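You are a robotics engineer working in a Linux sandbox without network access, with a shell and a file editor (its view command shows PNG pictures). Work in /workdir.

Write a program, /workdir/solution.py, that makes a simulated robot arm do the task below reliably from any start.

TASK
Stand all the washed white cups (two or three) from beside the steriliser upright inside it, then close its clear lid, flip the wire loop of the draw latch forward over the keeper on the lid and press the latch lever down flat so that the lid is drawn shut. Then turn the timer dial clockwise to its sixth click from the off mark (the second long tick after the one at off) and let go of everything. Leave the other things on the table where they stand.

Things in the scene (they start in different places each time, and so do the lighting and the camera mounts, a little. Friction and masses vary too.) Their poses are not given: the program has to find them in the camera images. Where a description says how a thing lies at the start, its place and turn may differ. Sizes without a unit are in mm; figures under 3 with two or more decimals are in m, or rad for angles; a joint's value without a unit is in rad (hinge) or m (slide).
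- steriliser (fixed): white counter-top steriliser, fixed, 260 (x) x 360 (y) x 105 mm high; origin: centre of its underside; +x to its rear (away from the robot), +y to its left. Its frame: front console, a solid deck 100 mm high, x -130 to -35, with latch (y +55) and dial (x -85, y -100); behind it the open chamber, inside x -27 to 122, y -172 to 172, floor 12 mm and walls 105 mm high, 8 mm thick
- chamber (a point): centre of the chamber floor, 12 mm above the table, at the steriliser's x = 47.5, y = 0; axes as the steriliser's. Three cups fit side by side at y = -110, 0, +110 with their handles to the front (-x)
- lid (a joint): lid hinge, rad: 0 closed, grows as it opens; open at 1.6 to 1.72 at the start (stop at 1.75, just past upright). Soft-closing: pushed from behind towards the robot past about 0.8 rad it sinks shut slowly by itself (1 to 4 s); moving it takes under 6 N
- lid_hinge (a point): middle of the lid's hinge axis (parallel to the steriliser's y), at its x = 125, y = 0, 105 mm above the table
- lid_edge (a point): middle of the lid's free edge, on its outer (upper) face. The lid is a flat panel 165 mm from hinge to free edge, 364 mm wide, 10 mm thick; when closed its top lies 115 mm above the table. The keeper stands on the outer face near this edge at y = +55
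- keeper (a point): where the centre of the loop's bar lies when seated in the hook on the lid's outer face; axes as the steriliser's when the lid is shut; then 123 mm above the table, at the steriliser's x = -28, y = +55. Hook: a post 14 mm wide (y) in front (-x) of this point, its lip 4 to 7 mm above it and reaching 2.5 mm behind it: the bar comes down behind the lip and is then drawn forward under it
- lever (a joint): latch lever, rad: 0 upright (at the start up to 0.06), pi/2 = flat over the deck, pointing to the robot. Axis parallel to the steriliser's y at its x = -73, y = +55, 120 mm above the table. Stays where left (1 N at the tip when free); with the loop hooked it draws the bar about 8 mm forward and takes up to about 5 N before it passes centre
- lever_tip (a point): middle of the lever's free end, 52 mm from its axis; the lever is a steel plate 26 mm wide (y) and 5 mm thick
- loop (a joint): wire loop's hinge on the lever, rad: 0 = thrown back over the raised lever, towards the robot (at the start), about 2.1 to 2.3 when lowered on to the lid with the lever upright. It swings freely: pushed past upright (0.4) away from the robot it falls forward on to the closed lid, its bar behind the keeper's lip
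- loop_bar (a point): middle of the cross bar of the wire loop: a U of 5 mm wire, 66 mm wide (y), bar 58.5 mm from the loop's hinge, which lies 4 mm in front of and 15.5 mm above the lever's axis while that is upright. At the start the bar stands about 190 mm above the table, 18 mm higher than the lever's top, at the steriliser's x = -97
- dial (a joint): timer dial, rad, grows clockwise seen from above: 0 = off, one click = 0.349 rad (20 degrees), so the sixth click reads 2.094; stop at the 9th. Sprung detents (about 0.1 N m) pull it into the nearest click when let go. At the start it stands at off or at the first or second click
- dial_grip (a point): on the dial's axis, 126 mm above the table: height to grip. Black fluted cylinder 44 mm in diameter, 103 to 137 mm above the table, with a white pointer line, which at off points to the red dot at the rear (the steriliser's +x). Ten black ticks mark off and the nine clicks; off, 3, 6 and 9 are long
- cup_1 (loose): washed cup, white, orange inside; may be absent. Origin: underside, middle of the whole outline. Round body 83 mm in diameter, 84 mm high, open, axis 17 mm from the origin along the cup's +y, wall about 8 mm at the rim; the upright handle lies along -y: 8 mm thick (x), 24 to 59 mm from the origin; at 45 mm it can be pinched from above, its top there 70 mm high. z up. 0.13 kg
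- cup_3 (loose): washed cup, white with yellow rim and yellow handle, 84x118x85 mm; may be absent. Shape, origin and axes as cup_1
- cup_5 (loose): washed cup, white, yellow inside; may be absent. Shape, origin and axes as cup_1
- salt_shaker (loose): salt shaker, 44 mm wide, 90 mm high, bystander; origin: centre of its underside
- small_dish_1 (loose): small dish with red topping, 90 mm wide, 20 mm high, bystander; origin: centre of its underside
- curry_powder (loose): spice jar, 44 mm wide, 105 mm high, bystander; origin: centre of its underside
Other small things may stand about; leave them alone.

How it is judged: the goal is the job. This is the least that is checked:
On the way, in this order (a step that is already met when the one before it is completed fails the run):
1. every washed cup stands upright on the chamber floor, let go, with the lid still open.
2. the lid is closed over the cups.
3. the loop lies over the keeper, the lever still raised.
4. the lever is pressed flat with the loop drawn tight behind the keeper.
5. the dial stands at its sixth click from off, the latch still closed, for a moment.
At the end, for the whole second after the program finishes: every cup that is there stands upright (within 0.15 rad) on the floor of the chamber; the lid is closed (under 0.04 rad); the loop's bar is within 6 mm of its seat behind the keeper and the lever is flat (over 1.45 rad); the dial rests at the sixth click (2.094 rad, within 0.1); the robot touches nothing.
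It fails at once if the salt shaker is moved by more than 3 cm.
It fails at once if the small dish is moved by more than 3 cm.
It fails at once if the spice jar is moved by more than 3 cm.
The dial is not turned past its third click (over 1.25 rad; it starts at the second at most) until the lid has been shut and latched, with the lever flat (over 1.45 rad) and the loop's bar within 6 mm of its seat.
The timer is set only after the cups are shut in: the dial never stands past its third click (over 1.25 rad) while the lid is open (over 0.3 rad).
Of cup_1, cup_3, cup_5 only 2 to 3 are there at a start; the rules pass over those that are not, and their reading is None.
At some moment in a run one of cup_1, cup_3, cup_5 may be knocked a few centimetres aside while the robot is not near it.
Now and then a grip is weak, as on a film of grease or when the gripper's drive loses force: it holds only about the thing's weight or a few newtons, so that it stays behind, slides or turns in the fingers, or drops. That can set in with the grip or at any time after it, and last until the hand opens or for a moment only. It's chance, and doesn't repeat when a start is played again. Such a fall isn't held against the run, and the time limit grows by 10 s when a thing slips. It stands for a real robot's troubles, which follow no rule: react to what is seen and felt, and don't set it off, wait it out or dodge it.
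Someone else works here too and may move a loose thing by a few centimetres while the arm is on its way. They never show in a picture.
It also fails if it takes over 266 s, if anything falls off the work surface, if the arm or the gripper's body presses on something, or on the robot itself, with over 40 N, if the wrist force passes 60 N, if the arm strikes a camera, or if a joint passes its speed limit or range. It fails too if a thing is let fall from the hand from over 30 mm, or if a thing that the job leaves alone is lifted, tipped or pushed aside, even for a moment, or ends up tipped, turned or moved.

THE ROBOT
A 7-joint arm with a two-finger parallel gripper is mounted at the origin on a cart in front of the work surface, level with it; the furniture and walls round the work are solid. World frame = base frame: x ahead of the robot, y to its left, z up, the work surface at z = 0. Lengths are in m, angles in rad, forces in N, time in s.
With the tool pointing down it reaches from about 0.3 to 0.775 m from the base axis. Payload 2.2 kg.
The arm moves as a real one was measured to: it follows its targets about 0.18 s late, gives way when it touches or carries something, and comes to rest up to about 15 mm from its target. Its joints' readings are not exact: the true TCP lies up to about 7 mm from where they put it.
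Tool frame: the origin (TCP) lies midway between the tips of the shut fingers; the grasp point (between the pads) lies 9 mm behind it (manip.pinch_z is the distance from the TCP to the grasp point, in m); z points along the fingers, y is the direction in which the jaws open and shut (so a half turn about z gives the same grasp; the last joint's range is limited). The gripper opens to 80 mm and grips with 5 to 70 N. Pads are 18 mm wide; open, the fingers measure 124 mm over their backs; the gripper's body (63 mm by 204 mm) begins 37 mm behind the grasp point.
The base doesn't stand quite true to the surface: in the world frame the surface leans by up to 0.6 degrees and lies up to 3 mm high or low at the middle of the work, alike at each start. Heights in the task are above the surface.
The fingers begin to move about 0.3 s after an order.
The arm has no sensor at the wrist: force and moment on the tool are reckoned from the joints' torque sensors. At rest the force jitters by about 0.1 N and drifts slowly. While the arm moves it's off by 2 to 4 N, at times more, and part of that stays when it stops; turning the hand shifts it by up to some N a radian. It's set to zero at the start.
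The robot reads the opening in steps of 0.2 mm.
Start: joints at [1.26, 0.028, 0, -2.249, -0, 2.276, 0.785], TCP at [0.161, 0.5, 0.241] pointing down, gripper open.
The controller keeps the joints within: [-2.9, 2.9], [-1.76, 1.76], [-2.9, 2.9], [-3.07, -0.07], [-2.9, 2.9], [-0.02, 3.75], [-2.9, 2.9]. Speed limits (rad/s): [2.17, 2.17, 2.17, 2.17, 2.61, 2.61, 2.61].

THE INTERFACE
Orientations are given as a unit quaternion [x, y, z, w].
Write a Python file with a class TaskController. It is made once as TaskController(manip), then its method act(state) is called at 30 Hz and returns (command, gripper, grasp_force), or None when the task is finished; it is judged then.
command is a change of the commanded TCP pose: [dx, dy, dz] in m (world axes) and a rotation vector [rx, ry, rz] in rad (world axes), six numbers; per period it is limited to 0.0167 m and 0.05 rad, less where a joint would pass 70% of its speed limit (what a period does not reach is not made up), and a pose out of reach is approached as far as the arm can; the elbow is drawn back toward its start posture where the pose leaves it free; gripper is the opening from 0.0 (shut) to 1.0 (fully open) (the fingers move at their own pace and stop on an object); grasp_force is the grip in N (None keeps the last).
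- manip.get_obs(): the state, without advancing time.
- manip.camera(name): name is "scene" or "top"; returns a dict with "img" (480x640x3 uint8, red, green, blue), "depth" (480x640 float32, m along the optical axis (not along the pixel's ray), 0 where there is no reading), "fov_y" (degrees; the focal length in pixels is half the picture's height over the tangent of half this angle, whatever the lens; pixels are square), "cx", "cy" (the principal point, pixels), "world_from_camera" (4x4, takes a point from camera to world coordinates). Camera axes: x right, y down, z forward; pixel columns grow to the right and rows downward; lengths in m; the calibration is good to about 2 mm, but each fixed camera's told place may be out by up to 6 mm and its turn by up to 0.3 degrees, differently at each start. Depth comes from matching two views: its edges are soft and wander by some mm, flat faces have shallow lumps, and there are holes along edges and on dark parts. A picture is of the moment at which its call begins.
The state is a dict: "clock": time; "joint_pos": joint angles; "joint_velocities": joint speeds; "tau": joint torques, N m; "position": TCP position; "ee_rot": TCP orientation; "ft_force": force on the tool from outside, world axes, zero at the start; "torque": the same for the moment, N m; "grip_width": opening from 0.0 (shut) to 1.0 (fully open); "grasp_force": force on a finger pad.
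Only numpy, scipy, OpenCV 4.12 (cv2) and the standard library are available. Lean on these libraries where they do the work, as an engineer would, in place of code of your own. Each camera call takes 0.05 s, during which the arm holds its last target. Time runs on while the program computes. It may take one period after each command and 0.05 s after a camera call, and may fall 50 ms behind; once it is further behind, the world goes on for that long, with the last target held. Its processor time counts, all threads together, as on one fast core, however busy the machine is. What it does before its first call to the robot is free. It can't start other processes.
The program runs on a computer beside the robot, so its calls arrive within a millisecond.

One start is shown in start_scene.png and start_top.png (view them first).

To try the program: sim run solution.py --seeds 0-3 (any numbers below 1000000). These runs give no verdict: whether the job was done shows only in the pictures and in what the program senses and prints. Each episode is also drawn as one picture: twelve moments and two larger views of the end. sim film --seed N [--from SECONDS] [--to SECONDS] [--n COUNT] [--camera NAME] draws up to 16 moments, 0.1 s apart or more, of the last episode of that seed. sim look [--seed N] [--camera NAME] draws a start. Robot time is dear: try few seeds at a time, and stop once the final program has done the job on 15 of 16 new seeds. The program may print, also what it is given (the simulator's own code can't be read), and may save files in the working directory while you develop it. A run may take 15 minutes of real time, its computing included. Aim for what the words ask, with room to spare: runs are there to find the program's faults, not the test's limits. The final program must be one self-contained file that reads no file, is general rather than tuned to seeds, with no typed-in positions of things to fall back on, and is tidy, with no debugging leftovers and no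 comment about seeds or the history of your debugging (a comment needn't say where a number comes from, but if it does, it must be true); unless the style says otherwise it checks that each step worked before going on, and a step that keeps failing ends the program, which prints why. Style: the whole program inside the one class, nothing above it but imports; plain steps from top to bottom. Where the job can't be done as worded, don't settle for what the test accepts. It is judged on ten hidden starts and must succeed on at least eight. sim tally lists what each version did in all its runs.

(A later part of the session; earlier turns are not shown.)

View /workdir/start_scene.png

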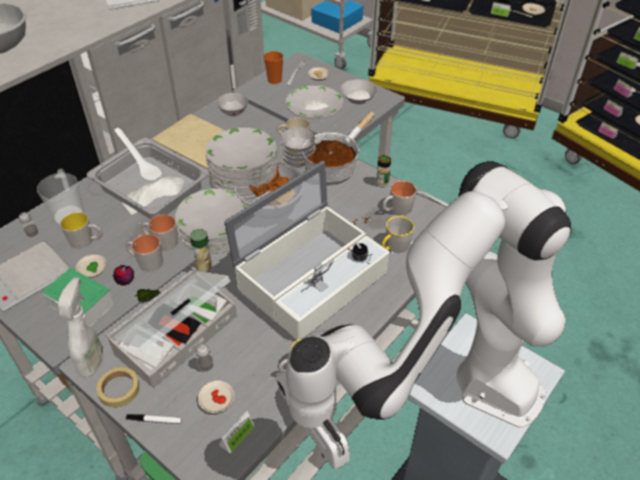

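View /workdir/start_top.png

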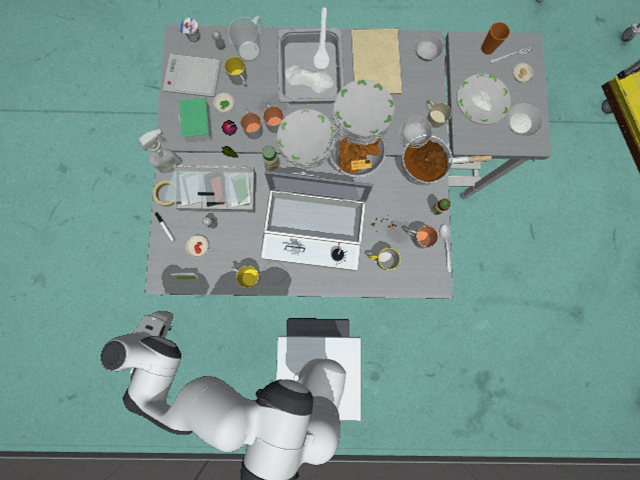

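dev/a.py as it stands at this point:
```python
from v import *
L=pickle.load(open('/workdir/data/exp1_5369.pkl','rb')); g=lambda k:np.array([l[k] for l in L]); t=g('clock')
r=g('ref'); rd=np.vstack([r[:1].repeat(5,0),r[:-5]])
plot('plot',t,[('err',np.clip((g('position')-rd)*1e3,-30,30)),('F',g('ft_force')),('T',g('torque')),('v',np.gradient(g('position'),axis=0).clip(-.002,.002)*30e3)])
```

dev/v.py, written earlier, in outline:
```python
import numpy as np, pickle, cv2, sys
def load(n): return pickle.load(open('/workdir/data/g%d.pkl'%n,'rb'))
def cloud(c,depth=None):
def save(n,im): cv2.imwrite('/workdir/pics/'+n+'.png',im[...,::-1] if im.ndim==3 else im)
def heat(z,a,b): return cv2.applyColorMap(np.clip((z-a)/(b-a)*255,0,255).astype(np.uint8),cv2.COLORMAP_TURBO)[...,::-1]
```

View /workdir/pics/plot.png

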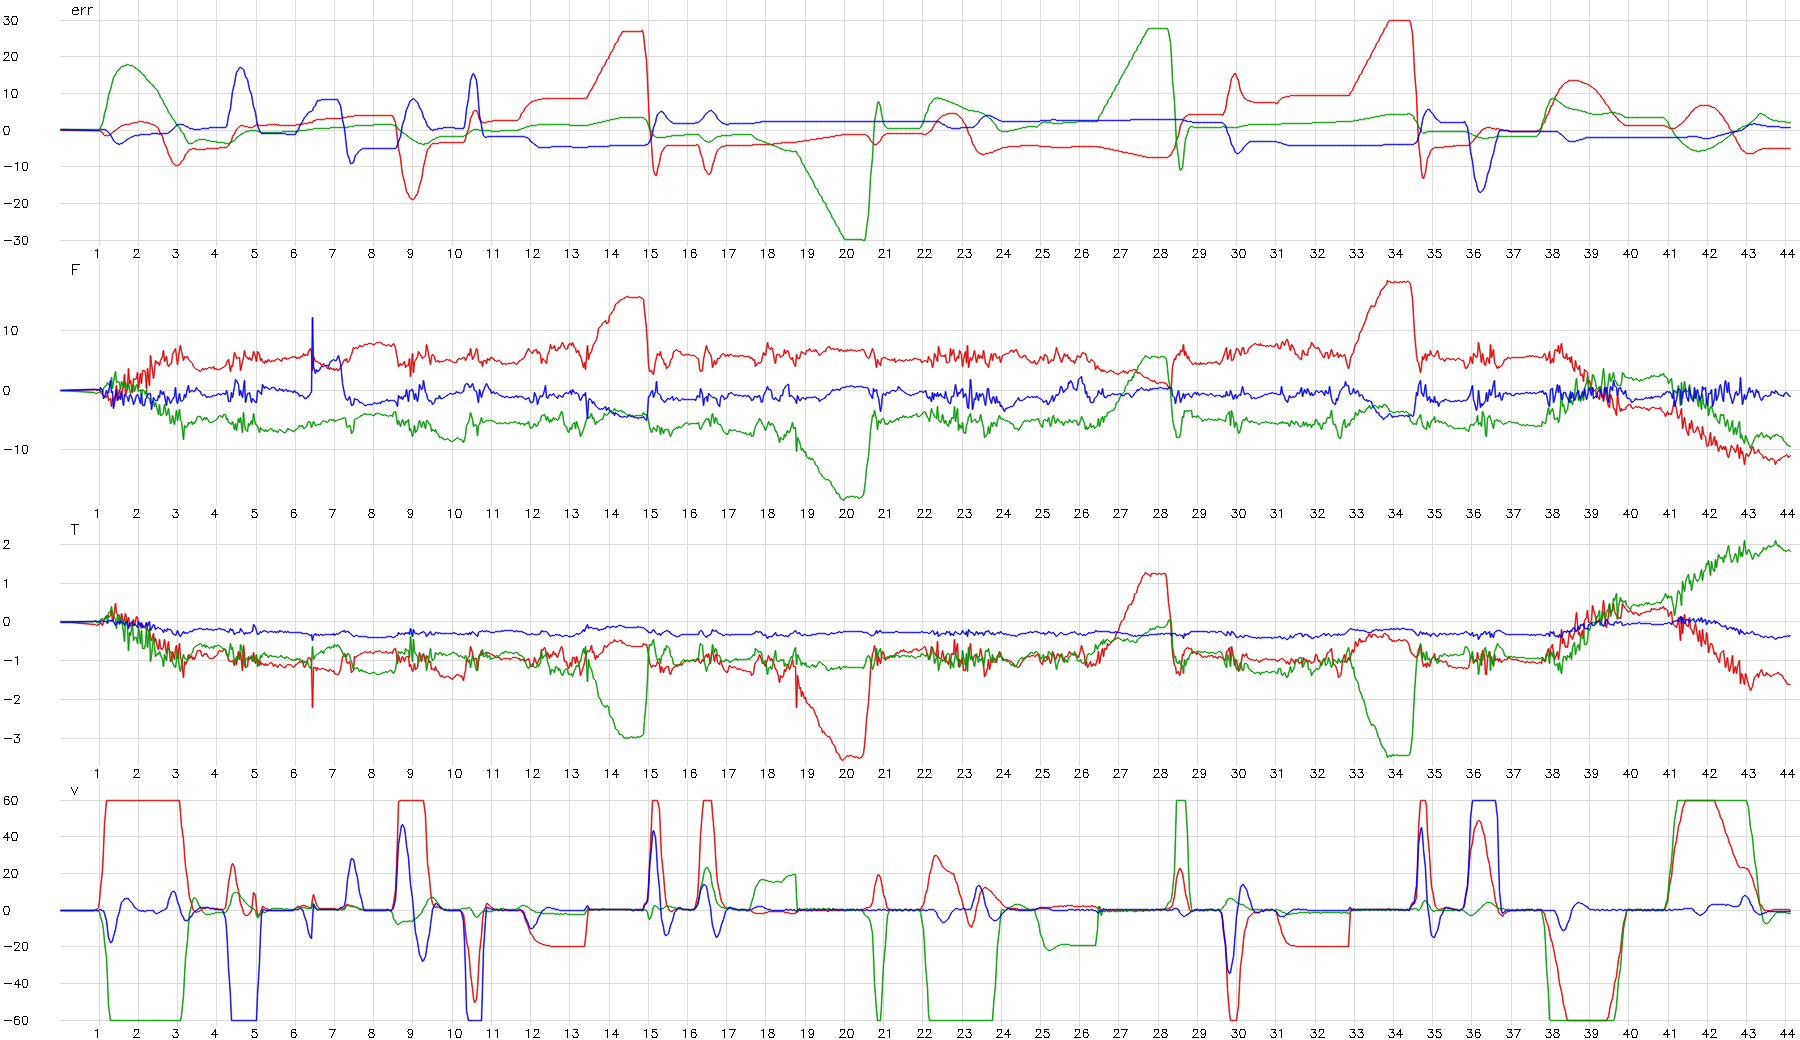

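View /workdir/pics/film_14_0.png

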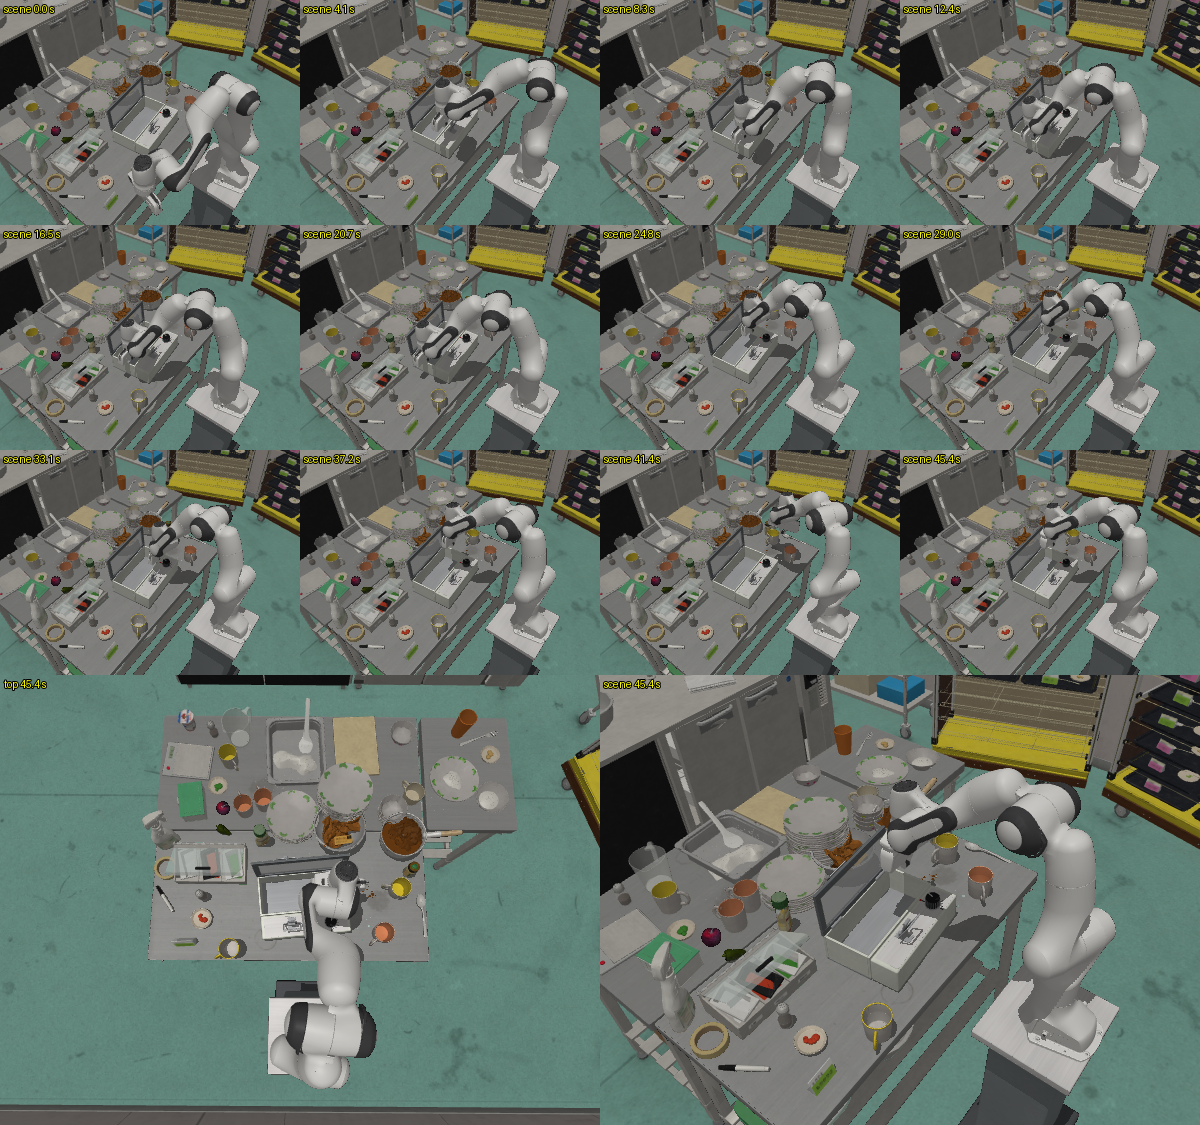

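```bash
cd /workdir; cat > solution.py <<'E'
import collections
import itertools

import cv2
import numpy as np
from scipy import ndimage, optimize
from scipy.spatial.transform import Rotation


class TaskController:
    """Loads the steriliser, shuts and latches its lid and sets its timer.

    The job is a generator that yields one command per period. Once the steriliser
    is found, all poses are (x, y, height above the table, yaw) in its frame; at
    yaw 0 the jaws open along its y.
    """

    RATE = 30

    # Steriliser.
    DECK, FLOOR = 0.100, 0.012
    CHAMBER_FRONT, CHAMBER_REAR, CHAMBER_SIDE = -0.027, 0.122, 0.172
    LID_HINGE = np.array([0.125, 0.105])
    LEVER_AXIS = np.array([-0.073, 0.120])
    LATCH_Y = 0.055
    DIAL = np.array([-0.085, -0.100])
    CLICK, WANTED_CLICK = 0.349, 6

    # Cups, measured from the axis of the body.
    CUP_RADIUS, WALL_RADIUS, HANDLE_REACH = 0.0415, 0.0375, 0.076
    PINCH_HEIGHT = 0.063

    # Hand.
    FULL_OPENING = 0.080
    FINGER_HALF_WIDTH, FINGER_THICKNESS = 0.010, 0.014
    BODY_HALF_SIZE, BODY_ABOVE_TIPS = np.array([0.032, 0.102]), 0.046
    TRAVEL_HEIGHT, CARRY_HEIGHT = 0.245, 0.195

    def __init__(self, manip):
        self.manip = manip
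        self.state = None
        self.opening, self.grip_force = self.FULL_OPENING, 40.0
        self.origin, self.heading = np.zeros(2), 0.0
        self.table = np.zeros(3)
        self.arm_offset = np.zeros(3)
        self.depth = None
        self.steps = self.job()

    def act(self, state):
        self.state = state
        try:
            command = next(self.steps)
        except StopIteration:
            return None
        except RuntimeError as reason:
            print(f"Stopped at {state['clock']:.0f} s: {reason}")
            return None
        return command, self.opening / self.FULL_OPENING, self.grip_force

    def say(self, text):
        print(f"{self.state['clock']:5.1f} s  {text}")

    # ------------------------------------------------------------------ the job

    def job(self):
        self.find_table_and_steriliser()
        self.start_servo()
        count = len(self.find_cups())
        self.say(f"{count} cups found")
        yield from self.touch_steriliser()
        yield from self.load_cups(count)
        yield from self.until_done("lid closed", self.close_lid, self.lid_is_closed)
        yield from self.until_done("loop over the keeper", self.flip_loop, self.loop_is_over)
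        yield from self.until_done("lever flat", self.press_lever, self.lever_is_flat)
        yield from self.until_done("dial set", self.turn_dial, self.dial_is_set)

    def until_done(self, name, step, check, tries=3):
        for _ in range(tries):
            yield from step()
            yield from self.stand_back_and_look()
            if check():
                self.say(name)
                return
            self.say(f"not yet: {name}")
        raise RuntimeError(f"'{name}' was not reached in {tries} tries")

    def stand_back_and_look(self):
        yield from self.move(self.rest_pose, speed=0.45)
        yield from self.wait(0.3)
        self.look()

    def touch_steriliser(self):
        """Feel two walls and the deck to learn how the arm's readings differ from the camera's."""
        self.opening = 0.0
        yield from self.move([0.02, -0.13, self.TRAVEL_HEIGHT, 0], speed=0.45)
        yield from self.move([0.015, -0.13, 0.088, 0], settle=0.004)
        front = yield from self.touch([-1, 0, 0], 0.06)
        yield from self.move([0.015, -0.13, 0.088, 0], settle=0.004)
        side = yield from self.touch([0, -1, 0], 0.06)
        yield from self.move([0.015, -0.14, 0.088, 0])
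        yield from self.move([0.015, -0.14, 0.135, 0])
        dx = front[0] - (self.CHAMBER_FRONT + self.FINGER_HALF_WIDTH)
        dy = side[1] + (self.CHAMBER_SIDE - self.FINGER_THICKNESS)
        yield from self.move([dx - 0.06, dy - 0.155, 0.125, 0], settle=0.004)
        top = yield from self.touch([0, 0, -1], 0.05)
        yield from self.move_to_height(self.TRAVEL_HEIGHT)
        self.arm_offset = np.array([dx, dy, top[2] - self.DECK])
        self.target[:3] -= self.arm_offset
        self.say(f"arm offset {np.round(self.arm_offset * 1000, 1)} mm")
        if np.abs(self.arm_offset).max() > 0.025:
            raise RuntimeError("the steriliser is not felt where it is seen")

    # --------------------------------------------------------------------- cups

    def load_cups(self, count):
        cups = self.find_cups()
        for _ in range(6):
            for cup in self.cups_to_move(cups):
                if not (yield from self.load_cup(cup)):
                    break
            yield from self.stand_back_and_look()
            cups = self.find_cups()
            count = max(count, len(cups))
            if len(cups) < count:
                raise RuntimeError("a cup is no longer seen upright")
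            if not self.cups_to_move(cups):
                self.say(f"{count} cups stand in the chamber")
                return
        raise RuntimeError("the cups could not all be put into the chamber")

    def in_chamber(self, xy):
        return self.CHAMBER_FRONT < xy[0] < self.CHAMBER_REAR and abs(xy[1]) < self.CHAMBER_SIDE

    def cups_to_move(self, cups):
        """Cups outside the chamber, right side first, after any that take up their room."""
        outside = [c for c in cups if not self.in_chamber(c)]
        outside.sort(key=lambda c: (c[1] > 0, c[0]))
        in_the_way = [c for c in cups if self.in_chamber(c) and abs(c[1]) < 0.095]
        return in_the_way + outside if outside and len(cups) > 2 else outside

    def load_cup(self, cup):
        """Pinch a cup (x, y, handle direction, base height) by its rim and stand it in the chamber."""
        if not self.in_chamber(cup):
            yield from self.move(self.pose_beside(cup), speed=0.45)
            yield from self.wait(0.2)
            self.look()
        cups = sorted(self.find_cups(), key=lambda c: np.hypot(*(c - cup)[:2]))
        if not cups or np.hypot(*(cups[0] - cup)[:2]) > 0.08:
            self.say("the cup is not where it was")
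            return False
        pick, route, place = self.plan_transfer(cups[0], cups[1:])

        self.opening = 0.036
        yield from self.move([*pick[:2], self.TRAVEL_HEIGHT, pick[3]], speed=0.35)
        yield from self.move(pick + [0, 0, 0.045, 0], settle=0.003)
        blocked = yield from self.move(pick, speed=0.08, settle=0.003, stop=self.force_guard([0, 0, -1]))
        if not blocked:
            yield from self.set_fingers(0.0)
        if blocked or not self.holds_cup():
            self.say("the rim was missed")
            yield from self.let_go()
            return False

        for pose in route:
            if (yield from self.move(pose, speed=0.3, stop=lambda: not self.holds_cup())):
                self.say("the cup slipped out of the fingers")
                yield from self.move_to_height(self.TRAVEL_HEIGHT)
                return False
        yield from self.move(self.target, settle=0.003)
        if not (yield from self.set_down(place)):
            self.say("the cup does not go down into the chamber: taking it back")
            for pose in route[::-1]:
                yield from self.move(pose)
            yield from self.set_down(pick)
            yield from self.let_go()
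            return False
        held = self.holds_cup()
        yield from self.let_go()
        self.say("cup set down" if held else "the cup slipped out over the chamber")
        return held

    def holds_cup(self):
        return 0.002 < self.finger_gap() < 0.016

    def set_down(self, pose):
        """Lower the cup until it bears on something; say whether that is at the given pose."""
        blocked = yield from self.move(pose + [0, 0, 0.022, 0], speed=0.12, settle=0.004,
                                       stop=self.force_guard([0, 0, -1], 7.0))
        if not blocked:
            yield from self.move(pose - [0, 0, 0.012, 0], speed=0.04, stop=self.force_guard([0, 0, -1], 4.0))
        return self.tcp()[2] < pose[2] + 0.03

    def let_go(self):
        yield from self.set_fingers(max(0.024, self.opening, self.finger_gap() + 0.012))
        yield from self.move_to_height(self.target[2] + 0.035, speed=0.1)
        yield from self.move_to_height(self.TRAVEL_HEIGHT)

    def pose_beside(self, cup):
        """A pose close to the cup from which the arm does not hide it from the top camera."""
        x, y, _ = self.to_world(np.array([*cup[:2], 0]))
        reach = np.clip(np.hypot(x, y) - 0.03, 0.35, 0.7)
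        bearing = np.arctan2(y, x) + np.copysign(0.11, y) / reach
        spot = self.from_world(np.r_[reach * self.unit(bearing), 0])
        return np.array([*spot[:2], self.TRAVEL_HEIGHT, np.pi / 2])

    def plan_transfer(self, cup, others):
        """Choose the spot on the rim and the place in the chamber that leave the most room."""
        centre, handle, base = cup[:2], cup[2], cup[3]
        placed = [c for c in others if self.in_chamber(c)]
        points = self.points[self.valid & (self.points[..., 2] > 0.03)]
        points = points[np.linalg.norm(points[:, :2] - centre, axis=1) < 0.3]
        points = points[np.linalg.norm(points[:, :2] - centre, axis=1) > self.CUP_RADIUS + 0.009]
        height = base + self.PINCH_HEIGHT
        finger_obstacles = points[points[:, 2] > height - 0.02, :2]
        body_obstacles = points[points[:, 2] > height + self.BODY_ABOVE_TIPS - (0.014 if base == 0 else 0.004), :2]
        lid = np.c_[np.full(40, self.LID_HINGE[0]), np.linspace(-0.182, 0.182, 40)]

        plans = []
        for flank, skew, side in itertools.product((1, -1), np.radians([0, 12, -12, 24, -24, 36, -36]), (1, -1)):
            rim = handle + flank * np.pi / 2 + skew
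            turn = self.wrap(side * np.pi / 2 - rim)
            goal, goal_room = self.free_place(handle + turn, side, placed, np.sign(centre[1]))
            gate = centre if self.in_chamber(cup) else np.array([-0.02, np.copysign(0.26, centre[1])])
            for yaw in self.wrap(rim - np.pi / 2) + np.pi * np.array([-1, 0, 1]):
                def hand(xy, z, share):
                    return np.r_[xy + self.WALL_RADIUS * self.unit(rim + share * turn), z, yaw + share * turn]

                pick, place = hand(centre, height, 0), hand(goal, self.FLOOR + self.PINCH_HEIGHT, 1)
                lift = max(self.CARRY_HEIGHT, height + 0.05)
                route = [hand(centre, lift, 0), hand(gate, lift, 1), hand(goal, self.CARRY_HEIGHT, 1)]
                if not all(self.wrist_can_turn_to(pose) for pose in [*route, place]):
                    continue
                room = min(self.room(pick, [0.012, 0.018 + self.FINGER_THICKNESS], finger_obstacles),
                           self.room(pick, self.BODY_HALF_SIZE, body_obstacles),
                           *(self.room(pose, self.BODY_HALF_SIZE, lid) for pose in np.linspace(*route[:2], 9)))
                score = min(room, 0.025) + 2 * goal_room + 0.1 * abs(goal[1]) - 0.008 * abs(skew) - 0.002 * abs(turn)
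                score -= 5 * max(0, 0.008 - room) + 0.002 * abs(yaw - self.target[3])
                plans.append((score, min(room, goal_room), pick, route, place))
        _, room, pick, route, place = max(plans, key=lambda plan: plan[0])
        if room < 0.002:
            raise RuntimeError("there is no room to move the cup")
        return pick, route, place

    def free_place(self, handle, finger_side, placed, near_end):
        """The best place for a cup's axis in the chamber (the ends are filled first) and the room there."""
        overhang = max(0, self.HANDLE_REACH * abs(np.cos(handle)) - self.CUP_RADIUS)
        x = (self.CHAMBER_FRONT + self.CHAMBER_REAR - np.copysign(overhang, np.cos(handle))) / 2
        y = np.arange(-0.13, 0.1301, 0.002)
        finger = self.FINGER_THICKNESS + 0.008
        low = y - self.CUP_RADIUS - finger * (finger_side < 0)
        high = y + self.CUP_RADIUS + finger * (finger_side > 0)
        room = np.minimum(self.CHAMBER_SIDE - high, self.CHAMBER_SIDE + low)
        for cup in placed:
            room = np.minimum(room, np.maximum(low - cup[1], cup[1] - high) - self.CUP_RADIUS)
        room = np.minimum(room, 0.012 if len(placed) < 2 else 0.03)
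        best = np.argmax(room + 0.01 * np.abs(y) + 0.002 * near_end * y)
        return np.array([x, y[best]]), room[best]

    def room(self, pose, half_size, obstacles):
        """Distance from a rectangle about the hand to the nearest of some points."""
        outside = np.abs((obstacles - pose[:2]) @ self.turn_matrix(pose[3])) - half_size
        return np.min(np.linalg.norm(np.maximum(outside, 0), axis=1) + np.minimum(outside.max(axis=1), 0), initial=1.0)

    def wrist_can_turn_to(self, pose):
        x, y, _ = self.to_world(pose[:3])
        last_joint = np.pi / 4 + np.arctan2(y, x) - self.heading - pose[3]
        return abs(last_joint) < 2.65

    # ---------------------------------------------------------- lid, latch, dial

    def close_lid(self):
        """Reach over the lid and draw it forward with the shut fingers until it sinks by itself."""
        def behind_lid(angle, radius=0.14):
            x, z = self.LID_HINGE + self.turn_matrix(-angle) @ [-radius, 0.010]
            return np.array([x + self.FINGER_HALF_WIDTH, -0.02, z, 0])

        start = behind_lid(1.75) + [0.016, 0, 0, 0]
        self.opening = 0.0
        yield from self.move([0, start[1], 0.31, 0], speed=0.45)
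        yield from self.move([*start[:2], 0.31, 0], settle=0.005)
        if not (yield from self.move(start, speed=0.12, stop=self.force_guard([0, 0, -1], 8.0))):
            arc = [behind_lid(angle) for angle in np.linspace(1.7, 0.55, 12)]
            yield from self.move(*arc, speed=0.11, stop=self.force_guard([-1, 0, 0], 20.0))
        yield from self.move_to_height(max(self.TRAVEL_HEIGHT, self.target[2] + 0.07))
        yield from self.wait(2.0)

    def flip_loop(self):
        """Push the loop past upright with a finger on either side of the lever."""
        self.opening = 0.044
        yield from self.move([-0.135, self.LATCH_Y, self.TRAVEL_HEIGHT, 0], speed=0.45)
        yield from self.move([-0.135, self.LATCH_Y, 0.174, 0], settle=0.002)
        yield from self.move([-0.068, self.LATCH_Y, 0.174, 0], speed=0.06, settle=0.004,
                             stop=self.force_guard([1, 0, 0], 10.0))
        yield from self.move_to_height(self.TRAVEL_HEIGHT)

    def press_lever(self):
        """Draw the lever forward and down with the shut fingers, then press it on its stop."""
        def on_lever(angle, radius=0.039):
            x, z = self.LEVER_AXIS + self.turn_matrix(angle) @ [0.0025, radius]
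            return np.array([x + self.FINGER_HALF_WIDTH, self.LATCH_Y, z, 0])

        start = on_lever(0) + [0.012, 0, 0, 0]
        self.opening = 0.0
        yield from self.move([*start[:2], self.TRAVEL_HEIGHT, 0], speed=0.45)
        yield from self.move(start + [0, 0, 0.03, 0], settle=0.002)
        if not (yield from self.move(start, speed=0.08, settle=0.003, stop=self.force_guard([0, 0, -1]))):
            arc = [on_lever(angle) for angle in np.linspace(0, 1.4, 10)]
            yield from self.move(*arc, speed=0.04, stop=self.force_guard([-0.7, 0, -0.7], 25.0))
            yield from self.move(on_lever(np.pi / 2) - [0, 0, 0.025, 0], speed=0.03,
                                 stop=self.force_guard([0, 0, -1], 10.0))
            self.say(f"lever pressed to {self.tcp().round(4)}")
        yield from self.move_to_height(self.TRAVEL_HEIGHT)

    def turn_dial(self):
        """Grip the dial and turn it by the clicks that are still missing."""
        angle = (self.WANTED_CLICK - self.read_dial()) * self.CLICK
        self.opening = 0.064
        yield from self.move([*self.DIAL, self.TRAVEL_HEIGHT, angle / 2], speed=0.45)
        yield from self.move([*self.DIAL, 0.155, angle / 2], settle=0.002)
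        if not (yield from self.move([*self.DIAL, 0.119, angle / 2], speed=0.08, settle=0.002,
                                     stop=self.force_guard([0, 0, -1]))):
            self.trimming = False
            yield from self.set_fingers(0.0)
            if 0.038 < self.finger_gap() < 0.05:
                end = self.tcp()[3] - angle
                yield from self.move([*self.target[:3], end], turn_speed=0.9)
                yield from self.wait(0.4)
                yield from self.move(self.target + [0, 0, 0, end - self.tcp()[3]])
                yield from self.wait(0.3)
            yield from self.set_fingers(0.064)
            self.trimming = True
        yield from self.move_to_height(0.155, speed=0.1)
        yield from self.move_to_height(self.TRAVEL_HEIGHT)

    # --------------------------------------------------------------- perception

    def look(self, frames=6):
        """Average some top pictures. What the arm hides is kept from the look before."""
        shots = [self.manip.camera("top") for _ in range(frames)]
        shot = shots[0]
        self.camera_pose = shot["world_from_camera"]
        self.focal = shot["depth"].shape[0] / 2 / np.tan(np.radians(shot["fov_y"]) / 2)
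        self.principal = np.array([shot["cx"], shot["cy"]])
        self.grey = np.mean([cv2.cvtColor(s["img"], cv2.COLOR_RGB2GRAY) for s in shots], axis=0, dtype=np.float32)
        readings = sum((s["depth"] > 0).astype(int) for s in shots)
        valid = readings > frames // 2
        nearest = ndimage.distance_transform_edt(~valid, return_distances=False, return_indices=True)
        depth = (sum(s["depth"] for s in shots) / np.maximum(readings, 1))[tuple(nearest)]
        if self.depth is not None:
            arm = ndimage.binary_dilation(self.unproject(depth)[..., 2] > 0.29, iterations=4)
            depth, valid = np.where(arm, self.depth, depth), np.where(arm, self.valid, valid)
        self.depth, self.valid = depth, valid
        self.points = self.unproject(depth)

    def unproject(self, depth):
        rows, columns = np.indices(depth.shape)
        rays = np.dstack([(columns - self.principal[0]) / self.focal, (rows - self.principal[1]) / self.focal,
                          np.ones(depth.shape)])
        return self.from_world(rays * depth[..., None] @ self.camera_pose[:3, :3].T + self.camera_pose[:3, 3])

    def sample(self, picture, xy, height):
        """Values of a top picture where it shows the places xy (rows, columns, 2) at the given height."""
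        world = self.to_world(np.dstack([xy, np.full(xy.shape[:2], height)]))
        seen = (world - self.camera_pose[:3, 3]) @ self.camera_pose[:3, :3]
        pixels = seen[..., :2] / seen[..., 2:] * self.focal + self.principal
        return cv2.remap(picture.astype(np.float32), pixels.astype(np.float32), None, cv2.INTER_LINEAR)

    def heights_in(self, x_range, y_range):
        x, y, z = self.points[self.valid].T
        return z[(x > x_range[0]) & (x < x_range[1]) & (y > y_range[0]) & (y < y_range[1])]

    def find_table_and_steriliser(self):
        self.look(frames=8)
        points = self.points[self.valid]
        points = points[(points[:, 0] > 0.3) & (np.hypot(*points.T[:2]) < 0.775) & (np.abs(points[:, 2]) < 0.03)]
        terms = np.c_[points[:, :2], np.ones(len(points))]
        flat = np.ones(len(points), bool)
        for band in (0.012, 0.008, 0.006, 0.006):
            self.table = np.linalg.lstsq(terms[flat], points[flat, 2], rcond=None)[0]
            flat = np.abs(terms @ self.table - points[:, 2]) < band
        heights = self.unproject(self.depth)[..., 2]

        # Coarse: the rectangle of the deck among everything that is as high as it.
        places = self.grid(0.25, 0.8, -0.6, 0.6, 0.004)
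        level = (np.abs(self.sample(heights, places, self.DECK) - self.DECK) < 0.012).astype(np.float32)
        matches = []
        for heading in np.arange(-0.6, 0.61, 0.05):
            cell = np.abs(self.grid(-0.16, 0.16, -0.24, 0.24, 0.004) @ self.turn_matrix(heading))
            deck, border = (cell < [0.0515, 0.18]).all(axis=2), (cell < [0.075, 0.2]).all(axis=2)
            match = cv2.filter2D(level, -1, (1.7 * deck - 0.7 * border) / deck.sum(), borderType=cv2.BORDER_CONSTANT)
            middle = places.reshape(-1, 2)[match.argmax()]
            matches.append((match.max(), *(middle + 0.0785 * self.unit(heading)), heading))
        quality, *pose = max(matches)
        if quality < 0.5:
            raise RuntimeError("the steriliser is not seen")

        # Fine: fit the outline of the deck and the chamber's front wall.
        local = self.grid(-0.15, 0.02, -0.2, 0.2, 0.002)
        x, y = local[..., 0], np.abs(local[..., 1])
        solid = (x > -0.13) & (y < 0.18) & ~((x > self.CHAMBER_FRONT) & (y < self.CHAMBER_SIDE))
        model = ndimage.gaussian_filter(solid.astype(float), 2)
        edges = (x < 0) & np.where(x < -0.04, (x < -0.115) | (y > 0.16), y < 0.15)

        def misfit(p):
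            seen = self.sample(heights, local @ self.turn_matrix(p[2]).T + p[:2], self.DECK)
            return (np.clip(seen / self.DECK, 0, 1) - model)[edges]

        def slopes(p):
            return np.transpose([(misfit(p + d) - misfit(p - d)) / (2 * d.sum()) for d in np.diag([1e-3, 1e-3, 5e-3])])

        pose = optimize.least_squares(misfit, pose, slopes, loss="soft_l1", f_scale=0.2, max_nfev=12).x
        self.origin, self.heading = pose[:2], pose[2]
        self.points = self.unproject(self.depth)

    def find_cups(self):
        """Upright cups within reach, each as (x, y, handle direction, base height)."""
        cell = 0.003
        places = self.grid(-0.33, 0.3, -0.69, 0.69, cell)
        heights = self.points[..., 2]
        seen = np.clip(self.sample(heights, places, 0.08), 0, 0.09)
        kernel = self.grid(-0.06, 0.06, -0.06, 0.06, cell)
        radius, bearing = np.linalg.norm(kernel, axis=2), np.arctan2(kernel[..., 1], kernel[..., 0])

        def mean_over(mask):
            return cv2.filter2D(seen, -1, (mask / mask.sum()).astype(np.float32))

        # A rim is a ring that stands above both its middle and its surroundings.
        middle, rises = mean_over(radius < 0.012), []
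        for direction in np.arange(8) * np.pi / 4:
            sector = np.cos(bearing - direction) > np.cos(np.pi / 8)
            ring, around = (mean_over(sector & (np.abs(radius - r) < 0.004)) for r in (0.038, 0.052))
            rises.append(ring - np.maximum(around, middle))
        score = np.sort(rises, axis=0)[2:6].mean(axis=0)
        in_reach = np.linalg.norm(self.to_world(np.dstack([places, 0 * score]))[..., :2], axis=2) < 0.82
        peaks = (score == ndimage.maximum_filter(score, 21)) & (score > 0.022) & in_reach
        self.scores = score[(score == ndimage.maximum_filter(score, 21)) & in_reach & (score > 0.008)]
        return [self.measure_cup(xy, self.FLOOR if self.in_chamber(xy) else 0.0) for xy in places[peaks]]

    def measure_cup(self, guess, base):
        points = self.points[self.valid]
        wall = points[(np.linalg.norm(points[:, :2] - guess, axis=1) < 0.05)
                      & (np.abs(points[:, 2] - base - 0.067) < 0.027), :2]
        centre = optimize.least_squares(lambda c: np.linalg.norm(wall - c, axis=1) - 0.039, guess,
                                        loss="soft_l1", f_scale=0.003).x
        bearings = np.radians(np.arange(0, 360, 2))
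        along, across = self.unit(bearings)[:, None], self.unit(bearings + np.pi / 2)[:, None]
        spokes = centre + along * np.arange(0.052, 0.071, 0.002)[:, None]
        ridge, left, right = (self.sample(self.points[..., 2], spokes + shift * across, base + 0.065).mean(axis=1)
                              for shift in (0, 0.013, -0.013))
        handle = ndimage.gaussian_filter1d(np.minimum(ridge, base + 0.07) - np.maximum(left, right), 2, mode="wrap")
        return np.array([*centre, bearings[handle.argmax()], base])

    def lid_is_closed(self):
        heights = self.heights_in((-0.03, 0.1), (-0.17, 0.0))
        front = self.heights_in((-0.03, -0.01), (-0.17, 0.0))
        self.say(f"lid {np.percentile(heights,[5,50,95]).round(4)} {np.median(front):.4f}")
        return len(front) > 20 and np.percentile(heights, 20) > 0.105 and abs(np.median(front) - 0.115) < 0.005

    def loop_is_over(self):
        return True

    def lever_is_flat(self):
        return True

    def read_dial(self):
        """The click at which the dial stands, from the white line on its top."""
        cell = 0.0005
        face = self.sample(self.grey, self.DIAL + self.grid(-0.021, 0.021, -0.021, 0.021, cell), 0.137)
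        patch = self.grid(-0.017, 0.017, -0.017, 0.017, cell)
        disc = (np.linalg.norm(patch, axis=2) < 0.017).astype(np.float32)
        matches = []
        for angle in np.radians(np.arange(-10, 191, 2)):
            along, across = np.moveaxis(patch @ self.turn_matrix(-angle), 2, 0)
            line = ndimage.gaussian_filter(((along > 0.002) & (np.abs(across) < 0.002)).astype(np.float32), 3.5)
            matches.append((cv2.matchTemplate(face, line, cv2.TM_CCOEFF_NORMED, mask=disc).max(), angle))
        quality, angle = max(matches)
        self.say(f"dial reads {angle / self.CLICK:.1f} clicks {quality:.2f}")
        if quality < 0.6:
            raise RuntimeError("the dial's pointer is not seen")
        return round(angle / self.CLICK)

    def dial_is_set(self):
        return self.read_dial() == self.WANTED_CLICK

    # ------------------------------------------------------------------- motion

    def start_servo(self):
        self.sent_position = self.state["position"].copy()
        self.sent_rotation = Rotation.from_quat(self.state["ee_rot"])
        self.target = np.array([0, 0, 0, np.pi / 2])
        self.target = self.tcp()
        self.rest_pose = np.r_[self.from_world(np.array([0.33, 0.33, 0]))[:2], self.TRAVEL_HEIGHT, 0.3]
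        self.trail = collections.deque([self.sent_position], maxlen=7)
        self.forces = collections.deque([self.state["ft_force"]], maxlen=4)
        self.trim, self.trimming = np.zeros(3), True

    def tcp(self):
        """The pose that the joints read."""
        x_axis = Rotation.from_quat(self.state["ee_rot"]).apply([1, 0, 0])
        yaw = self.target[3] + self.wrap(np.arctan2(x_axis[1], x_axis[0]) - self.heading - self.target[3])
        return np.r_[self.from_world(self.state["position"]) - self.arm_offset, yaw]

    def finger_gap(self):
        return self.state["grip_width"] * self.FULL_OPENING

    def command(self):
        """One period's step to the target, trimmed by the summed-up error that friction and load leave."""
        position = self.to_world(self.target[:3] + self.arm_offset)
        self.trail.append(position)
        self.forces.append(self.state["ft_force"])
        if self.trimming:
            error = np.clip(self.trail[0] - self.state["position"], -0.006, 0.006)
            self.trim = np.clip(self.trim + 2.5 / self.RATE * error, -0.015, 0.015)
        rotation = Rotation.from_euler("xz", [np.pi, self.heading + self.target[3]])
        step = np.r_[position + self.trim - self.sent_position, (rotation * self.sent_rotation.inv()).as_rotvec()]
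        step /= max(1, np.linalg.norm(step[:3]) / 0.0165, np.linalg.norm(step[3:]) / 0.049)
        self.sent_position = self.sent_position + step[:3]
        self.sent_rotation = Rotation.from_rotvec(step[3:]) * self.sent_rotation
        return step

    def wait(self, seconds):
        for _ in range(round(seconds * self.RATE)):
            yield self.command()

    def move(self, *poses, speed=0.25, turn_speed=1.2, settle=None, stop=None):
        """Go smoothly through the poses and, if asked, settle at the last. True if stop() broke it off."""
        path = np.array([self.target, *poses], float)
        legs = np.diff(path, axis=0)
        times = np.maximum(np.linalg.norm(legs[:, :3], axis=1) / speed, np.abs(legs[:, 3]) / turn_speed)
        times = np.r_[0, np.cumsum(times + 1e-6)]
        periods = int(self.RATE * max(1.5 * times[-1], 0.4))
        for period in range(1, periods + (2 * self.RATE if settle else 1)):
            share = min(period / periods, 1)
            self.target = np.array([np.interp(times[-1] * share ** 2 * (3 - 2 * share), times, c) for c in path.T])
            yield self.command()
            if stop and stop():
                self.target = np.r_[self.tcp()[:3], self.target[3]]
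                return True
            if period > periods + 4 and np.linalg.norm((self.tcp() - self.target)[:3]) < settle:
                break
        return False

    def move_to_height(self, height, speed=0.25):
        yield from self.move([*self.target[:2], height, self.target[3]], speed=speed)

    def force_guard(self, direction, limit=6.0):
        """A test for the force against the given direction having grown by more than the limit."""
        against = -np.r_[self.turn_matrix(self.heading) @ direction[:2], direction[2]]
        start = np.mean(self.forces, axis=0)
        return lambda: (np.mean(self.forces, axis=0) - start) @ against > limit

    def touch(self, direction, distance):
        """Creep in a direction until something is felt; the position there."""
        end = self.target + np.r_[direction, 0] * distance
        if not (yield from self.move(end, speed=0.035, stop=self.force_guard(direction, 7.0))):
            raise RuntimeError("the steriliser is not felt where it is seen")
        self.trim -= 0.7 * self.trim
        return self.target[:3].copy()

    def set_fingers(self, opening):
        self.opening = opening
        yield from self.wait(0.45)
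        for _ in range(15):
            before = self.finger_gap()
            yield from self.wait(0.13)
            if abs(self.finger_gap() - before) < 0.0003:
                break

    # ----------------------------------------------------------------- geometry

    def to_world(self, points):
        xy = points[..., :2] @ self.turn_matrix(self.heading).T + self.origin
        return np.concatenate([xy, points[..., 2:] + xy @ self.table[:2, None] + self.table[2]], axis=-1)

    def from_world(self, points):
        height = points[..., 2:] - points[..., :2] @ self.table[:2, None] - self.table[2]
        return np.concatenate([(points[..., :2] - self.origin) @ self.turn_matrix(self.heading), height], axis=-1)

    @staticmethod
    def grid(x_low, x_high, y_low, y_high, cell):
        xs, ys = np.arange(x_low, x_high + cell / 2, cell), np.arange(y_low, y_high + cell / 2, cell)
        return np.dstack(np.meshgrid(xs, ys, indexing="ij"))

    @staticmethod
    def turn_matrix(angle):
        return np.array([[np.cos(angle), -np.sin(angle)], [np.sin(angle), np.cos(angle)]])

    @staticmethod
    def unit(angle):
        return np.stack([np.cos(angle), np.sin(angle)], axis=-1)

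    @staticmethod
    def wrap(angle):
        return (angle + np.pi) % (2 * np.pi) - np.pi
E
cat > dev/hook.py <<'E'

import pickle, os
Base = TaskController
class TaskController(Base):
    def __init__(s, m):
        super().__init__(m); s.log=[]; s.looks=[]
    def look(s, frames=6):
        super().look(frames)
        s.looks.append(dict(t=s.state['clock'],depth=s.depth.astype(np.float32),valid=s.valid,grey=s.grey,img=s.manip.camera('top')['img'],scene=s.manip.camera('scene')['img']))
    def find_cups(s):
        c=super().find_cups(); print('        cups',[list(map(float,(x*[1e3,1e3,57.3,1e3]).round())) for x in c], (getattr(s,'scores',np.zeros(0))*1e3).round()); return c
    def plan_transfer(s,*a):
        r=super().plan_transfer(*a); print('        pick',r[0].round(3),'place',r[2].round(3)); return r
    def act(s, st):
        r=super().act(st)
        if hasattr(s,'target'): s.log.append(dict(st,target=s.target.copy(),tcp=s.tcp(),trim=s.trim.copy(),opening=s.opening))
        if r is None:
            n='/workdir/data/r_%d_%d.pkl'%(s.origin[0]*1e3,s.origin[1]*1e3); print(n)
            pickle.dump(dict(log=s.log,looks=s.looks,attr={k:getattr(s,k) for k in('origin','heading','table','camera_pose','focal','principal','arm_offset')}),open(n,'wb'))
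        return r
E
cat > dev/off.py <<'E'
import sys; sys.path.insert(0,'/workdir')
from v import *
import time, solution
class M:
    def __init__(s,d): s.d=d; s.i=0
    def camera(s,n): s.i+=1; return s.d[n][s.i%4]
for n in range(12):
    d=load(n); c=solution.TaskController(M(d)); c.state=d['st']; t=time.time(); c.find_table_and_steriliser(); c.start_servo(); t1=time.time()
    cups=c.find_cups(); t2=time.time(); print(n,c.origin.round(4),round(c.heading,3),c.target.round(2),round(t1-t,2),round(t2-t1,2)); c.read_dial()
    placed=[]; todo=c.cups_to_move(cups)
    for i,cup in enumerate(todo):
        c.target=c.pose_beside(cup); t=time.time()
        pick,route,place=c.plan_transfer(cup,placed)
        rim=np.arctan2(*(pick[:2]-cup[:2])[::-1]); turn=place[3]-pick[3]; g=place[:2]-.0375*c.unit(rim+turn); placed.append(np.r_[g,0,0])
        print('    ',cup.round(3),pick.round(3),'->',place.round(3),g.round(3),round(np.degrees(c.wrap(cup[2]+turn))),round(time.time()-t,2))
E
cd dev; python3 off.py
```

```text
0 [0.5368 0.0196] 0.1 [-0.33  0.52  0.24  1.16] 1.07 0.48
  0.0 s  dial reads 1.3 clicks 0.96
     [-0.145 -0.318  2.199  0.   ] [-0.175 -0.34   0.063  2.199] -> [ 0.03  -0.08   0.075  0.   ] [ 0.03  -0.118] 0 0.04
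     [ 0.033 -0.412  1.326  0.   ] [ 0.068 -0.398  0.063  1.955] -> [0.038 0.081 0.075 0.   ] [0.038 0.118] -36 0.05
     [-0.149  0.32   2.094  0.   ] [-0.182  0.301  0.063  2.094] -> [ 0.065 -0.025  0.075  3.142] [0.065 0.012] -180 0.1
1 [0.528  0.0308] -0.072 [-0.4   0.44  0.24  1.33] 0.85 0.39
  0.0 s  dial reads 2.0 clicks 0.97
     [-0.094 -0.455  1.606  0.   ] [-0.132 -0.456  0.063  1.606] -> [ 0.03  -0.08   0.075 -0.   ] [ 0.03  -0.118] 0 0.03
     [-0.173  0.335  1.501  0.   ] [-0.136  0.333  0.063  1.501] -> [0.03  0.081 0.075 0.   ] [0.03  0.118] 0 0.06
2 [ 0.5392 -0.0224] 0.027 [-0.36  0.53  0.24  1.23] 0.65 0.38
  0.0 s  dial reads 2.2 clicks 0.97
     [-0.059 -0.294  2.025  0.   ] [-0.092 -0.311  0.063  2.025] -> [ 0.03  -0.08   0.075  0.   ] [ 0.03  -0.118] 0 0.04
     [ 0.05  -0.33   1.571  0.   ] [ 0.088 -0.33   0.063  1.571] -> [0.03  0.081 0.075 0.   ] [0.03  0.118] 0 0.04
     [-0.136  0.292  1.326  0.   ] [-0.1    0.283  0.063  1.326] -> [ 0.03  -0.025  0.075  0.   ] [0.03  0.012] 0 0.06
3 [0.5486 0.0318] -0.066 [-0.42  0.44  0.25  1.33] 0.69 0.38
  0.0 s  dial reads 1.1 clicks 0.95
     [-0.121 -0.412  1.222  0.   ] [-0.156 -0.399  0.063  1.222] -> [ 0.03  -0.08   0.075  0.   ] [ 0.03  -0.118] 0 0.03
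     [-0.006 -0.296  1.361  0.   ] [-0.043 -0.289  0.063  1.361] -> [0.03  0.134 0.075 0.   ] [0.03  0.096] 0 0.04
     [-0.116  0.328  1.78   0.   ] [-0.153  0.32   0.063  1.78 ] -> [0.03  0.016 0.075 0.   ] [ 0.03  -0.022] 0 0.05
4 [ 0.5451 -0.0178] 0.035 [-0.37  0.53  0.25  1.22] 0.78 0.32
  0.0 s  dial reads 1.2 clicks 0.95
     [-0.2   -0.242  2.129  0.   ] [-0.232 -0.262  0.063  2.129] -> [ 0.03  -0.08   0.075  0.   ] [ 0.03  -0.118] 0 0.02
     [-0.018 -0.29   1.99   0.   ] [ 0.016 -0.275  0.063  1.99 ] -> [0.03  0.081 0.075 0.   ] [0.03  0.118] 0 0.03
5 [0.549  0.0527] -0.128 [-0.44  0.39  0.24  1.39] 0.54 0.45
  0.0 s  dial reads 2.2 clicks 0.97
     [ 0.114 -0.404  1.676  0.   ] [ 0.077 -0.408  0.063  1.676] -> [ 0.03  -0.08   0.075  0.   ] [ 0.03  -0.118] 0 0.05
     [-0.191  0.291  1.676  0.   ] [-0.228  0.287  0.063  1.676] -> [0.065 0.081 0.075 3.142] [0.065 0.118] -180 0.07
6 [0.5209 0.0369] -0.035 [-0.38  0.45  0.24  1.29] 0.43 0.39
  0.0 s  dial reads 2.2 clicks 0.98
     [-0.133 -0.4    1.676  0.   ] [-0.17  -0.404  0.063  1.676] -> [ 0.03  -0.08   0.075  0.   ] [ 0.03  -0.118] 0 0.02
     [ 0.053 -0.353  1.466  0.   ] [ 0.015 -0.349  0.063  1.466] -> [0.03  0.134 0.075 0.   ] [0.03  0.096] 0 0.03
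     [-0.109  0.265  1.745  0.   ] [-0.073  0.272  0.063  1.745] -> [0.065 0.016 0.075 3.142] [ 0.065 -0.022] -180 0.05
7 [ 0.5267 -0.0112] 0.011 [-0.36  0.52  0.24  1.25] 0.38 0.38
  0.0 s  dial reads 2.2 clicks 0.97
     [-0.141 -0.354  1.815  0.   ] [-0.178 -0.363  0.063  1.815] -> [ 0.03  -0.08   0.075  0.   ] [ 0.03  -0.118] 0 0.02
     [ 0.028 -0.34   1.152  0.   ] [ 0.065 -0.348  0.063  1.361] -> [0.031 0.081 0.075 0.   ] [0.031 0.118] -12 0.03
     [-0.111  0.332  1.361  0.   ] [-0.074  0.324  0.063  1.361] -> [ 0.03  -0.025  0.075  0.   ] [0.03  0.012] 0 0.05
8 [0.554  0.0238] -0.002 [-0.39  0.48  0.25  1.26] 0.53 0.38
  0.0 s  dial reads 1.1 clicks 0.95
     [-0.102 -0.309  1.466  0.   ] [-0.139 -0.305  0.063  1.466] -> [ 0.03  -0.08   0.075  0.   ] [ 0.03  -0.118] 0 0.03
     [ 0.099 -0.282  1.85   0.   ] [ 0.135 -0.272  0.063  1.85 ] -> [0.03  0.081 0.075 0.   ] [0.03  0.118] 0 0.04
     [-0.145  0.34   1.641  0.   ] [-0.183  0.337  0.063  1.641] -> [ 0.065 -0.025  0.075  3.142] [0.065 0.012] -180 0.05
9 [ 0.5568 -0.0469] 0.083 [-0.35  0.58  0.24  1.18] 0.48 0.27
  0.0 s  dial reads -0.2 clicks 0.92
     [-0.207 -0.259  1.361  0.   ] [-0.243 -0.251  0.063  1.361] -> [ 0.03  -0.08   0.075  0.   ] [ 0.03  -0.118] 0 0.03
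     [-0.007  0.469  1.466  0.   ] [-0.045  0.472  0.063  1.466] -> [0.065 0.081 0.075 3.142] [0.065 0.118] -180 0.04
10 [0.5369 0.02  ] 0.115 [-0.32  0.52  0.25  1.15] 0.56 0.38
  0.0 s  dial reads 2.2 clicks 0.96
     [-0.124 -0.331  1.955  0.   ] [-0.159 -0.345  0.063  1.955] -> [ 0.03  -0.08   0.075  0.   ] [ 0.03  -0.118] 0 0.03
     [ 0.002 -0.386  1.257  0.   ] [ 0.039 -0.382  0.063  1.676] -> [0.034 0.081 0.075 0.   ] [0.034 0.118] -24 0.03
     [-0.093  0.252  1.292  0.   ] [-0.129  0.263  0.063  1.292] -> [ 0.03   0.026  0.075 -0.   ] [ 0.03  -0.012] 0 0.05
11 [0.5374 0.0425] -0.141 [-0.44  0.4   0.25  1.4 ] 0.58 0.31
  0.0 s  dial reads 1.2 clicks 0.97
     [-0.1   -0.383  1.501  0.   ] [-0.137 -0.38   0.063  1.501] -> [ 0.03  -0.08   0.075  0.   ] [ 0.03  -0.118] 0 0.03
     [ 0.131 -0.284  1.885  0.   ] [ 0.167 -0.273  0.063  1.885] -> [0.03  0.081 0.075 0.   ] [0.03  0.118] 0 0.04
     [-0.148  0.351  1.676  0.   ] [-0.185  0.347  0.063  1.676] -> [ 0.065 -0.025  0.075  3.142] [0.065 0.012] -180 0.05
```

```bash
cd /workdir; python3 - <<'E'
s=open('solution.py').read()
def R(a,b,n=1):
    global s
    assert s.count(a)>=1,a
    s=s.replace(a,b)
R("""            yield from self.stand_back_and_look()
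            if check():""","""            yield from self.look_from(self.aside_pose)
            if check():""")
R("""    def stand_back_and_look(self):
        yield from self.move(self.rest_pose, speed=0.45)
        yield from self.wait(0.3)
        self.look()
""","""    def look_from(self, pose):
        yield from self.travel(pose)
        yield from self.wait(0.3)
        self.look()
""")
R("yield from self.stand_back_and_look()","yield from self.look_from(self.home_pose)")
R("""            yield from self.move(self.pose_beside(cup), speed=0.45)
            yield from self.wait(0.2)
            self.look()
""","""            yield from self.look_from(self.pose_beside(cup))
""")
import re
s=re.sub(r"self\.move\((\[[^\n]*\]), speed=0\.45\)",r"self.travel(\1)",s)
R("+ 0.1 * abs(goal[1])","+ 0.4 * abs(goal[1]) * (len(placed) < 2)")
R("""        self.rest_pose = np.r_[self.from_world(np.array([0.33, 0.33, 0]))[:2], self.TRAVEL_HEIGHT, 0.3]
        self.trail = collections.deque([self.sent_position], maxlen=7)
""","""        self.home_pose = self.target.copy()
        self.aside_pose = np.r_[self.from_world(np.array([0.33, 0.33, 0]))[:2], self.TRAVEL_HEIGHT, 0.3]
        self.trail = collections.deque(maxlen=7)
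""")
R("self.trim, self.trimming = np.zeros(3), True","self.trim, self.trimming = np.zeros(6), True")
a=s.index("        self.trail.append(position)"); b=s.index("        step /= max")
s=s[:a]+"""        rotation = Rotation.from_euler("xz", [np.pi, self.heading + self.target[3]])
        self.trail.append((position, rotation))
        self.forces.append(self.state["ft_force"])
        if self.trimming and len(self.trail) == self.trail.maxlen:
            due_position, due_rotation = self.trail[0]
            shift = due_position - self.state["position"]
            turn = (due_rotation * Rotation.from_quat(self.state["ee_rot"]).inv()).as_rotvec()
            self.trim += np.r_[2.5 * np.clip(shift, -0.006, 0.006), 1.5 * np.clip(turn, -0.02, 0.02)] / self.RATE
        rotation = Rotation.from_rotvec(self.trim[3:]) * rotation
        step = np.r_[position + self.trim[:3] - self.sent_position, (rotation * self.sent_rotation.inv()).as_rotvec()]
"""+s[b:]
R("""        for period in range(1, periods""","""        trim = self.trim.copy()
        for period in range(1, periods""")
R("""                self.target = np.r_[self.tcp()[:3], self.target[3]]
""","""                self.target, self.trim = np.r_[self.tcp()[:3], self.target[3]], trim
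                self.trail.clear()
""")
R("        self.trim -= 0.7 * self.trim\n","")
R("""    def move_to_height(""","""    def travel(self, pose):
        \"\"\"A quick move with the empty hand; from side to side it goes over the deck, clear of the robot's base.\"\"\"
        via = [[-0.11, 0, pose[2], (self.target[3] + pose[3]) / 2]] if self.target[1] * pose[1] < -0.06 else []
        yield from self.move(*via, pose, speed=0.42)

    def move_to_height(""")
open('solution.py','w').write(s)
E
cat > dev/run.sh <<'E'
#!/bin/bash
cd /workdir; cat solution.py dev/hook.py $2 > dev/dbg.py; sim run dev/dbg.py --seeds $1
E
chmod +x dev/run.sh; time dev/run.sh 0-1
```

```text
seed 0: ran (115.89 s, 3.32 s of it while the program computed)
  peaks (forces smoothed over 0.04 s; joint_speed as a share of its limit): {'wrist_N': 15.21, 'joint_speed': 0.71}; upsets: ['cup_1 knocked at 46.8 s']
  printed:
            cups [[-149.0, 319.0, 120.0, 0.0], [-146.0, -318.0, 126.0, 0.0], [33.0, -413.0, 76.0, 0.0]] [41. 43. 46.  8.  9.]
      0.0 s  3 cups found
     14.1 s  arm offset [-0.1 -4.6 -1. ] mm
            cups [[-149.0, 319.0, 120.0, 0.0], [-146.0, -318.0, 126.0, 0.0], [33.0, -413.0, 76.0, 0.0]] [41. 43. 46.  8.  9.]
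            cups [[-149.0, 319.0, 120.0, 0.0], [-146.0, -318.0, 126.0, 0.0], [33.0, -412.0, 76.0, 0.0]] [40. 42. 45.  9. 10.]
            pick [-0.176 -0.341  0.063  2.199] place [ 0.03  -0.08   0.075  0.   ]
     31.3 s  cup set down
            cups [[-149.0, 319.0, 120.0, 0.0], [33.0, -413.0, 76.0, 0.0], [31.0, -118.0, 6.0, 12.0]] [41. 46. 31. 11. 20.]
            pick [ 0.068 -0.399  0.063  1.955] place [0.038 0.081 0.075 0.   ]
     49.6 s  cup set down
            cups [[-149.0, 319.0, 120.0, 0.0], [13.0, -111.0, 0.0, 12.0], [35.0, 117.0, 316.0, 12.0], [73.0, -146.0, 182.0, 12.0]] [41. 26. 34. 23. 11.]
            pick [-0.182  0.3    0.063  2.094] place [ 0.065 -0.023  0.075  3.142]
     67.4 s  cup set down
            cups [[13.0, -111.0, 0.0, 12.0], [35.0, 117.0, 316.0, 12.0], [68.0, 15.0, 172.0, 12.0], [74.0, -146.0, 182.0, 12.0]] [25. 34. 34. 22. 12.]
     70.2 s  4 cups stand in the chamber
     83.2 s  lid [0.1085 0.1113 0.1147] 0.1139
     83.2 s  lid closed
     89.5 s  loop over the keeper
     97.1 s  lever pressed to [-0.1042  0.0549  0.1223  0.0015]
     99.2 s  lever flat
     99.2 s  dial reads 1.3 clicks 0.96
    113.5 s  dial reads 5.9 clicks 0.97
    113.5 s  dial set
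    /workdir/data/r_536_20.pkl
seed 1: ran (50.19 s, 1.49 s of it while the program computed)
  peaks (forces smoothed over 0.04 s; joint_speed as a share of its limit): {'wrist_N': 20.13, 'joint_speed': 0.68}; upsets: ['cup_5 knocked at 45.7 s']
  printed:
            cups [[-173.0, 335.0, 84.0, 0.0], [-94.0, -455.0, 92.0, 0.0]] [43. 49.  9.]
      0.0 s  2 cups found
     13.1 s  arm offset [ 8.3 -6.6  6.3] mm
            cups [[-173.0, 335.0, 84.0, 0.0], [-94.0, -455.0, 92.0, 0.0]] [43. 49.  9.]
            cups [[-173.0, 335.0, 84.0, 0.0], [-94.0, -455.0, 92.0, 0.0]] [44. 49.  9.]
            pick [-0.132 -0.456  0.063  1.606] place [ 0.03  -0.08   0.075 -0.   ]
     29.6 s  cup set down
            cups [[-173.0, 335.0, 84.0, 0.0], [31.0, -112.0, 14.0, 12.0]] [43. 38. 12.  9.]
            pick [-0.136  0.331  0.063  1.466] place [0.03  0.081 0.075 0.   ]
     45.8 s  cup set down
            cups [[31.0, -112.0, 14.0, 12.0]] [13. 37. 14. 13.  9.]
    Stopped at 48 s: a cup is no longer seen upright
    /workdir/data/r_528_30.pkl
seed 0 drawn, picture: /workdir/pics/film_16_0.png
seed 1 drawn, picture: /workdir/pics/film_16_1.png
2 run

real	3m31.444s
user	0m0.036s
sys	0m0.017s
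```

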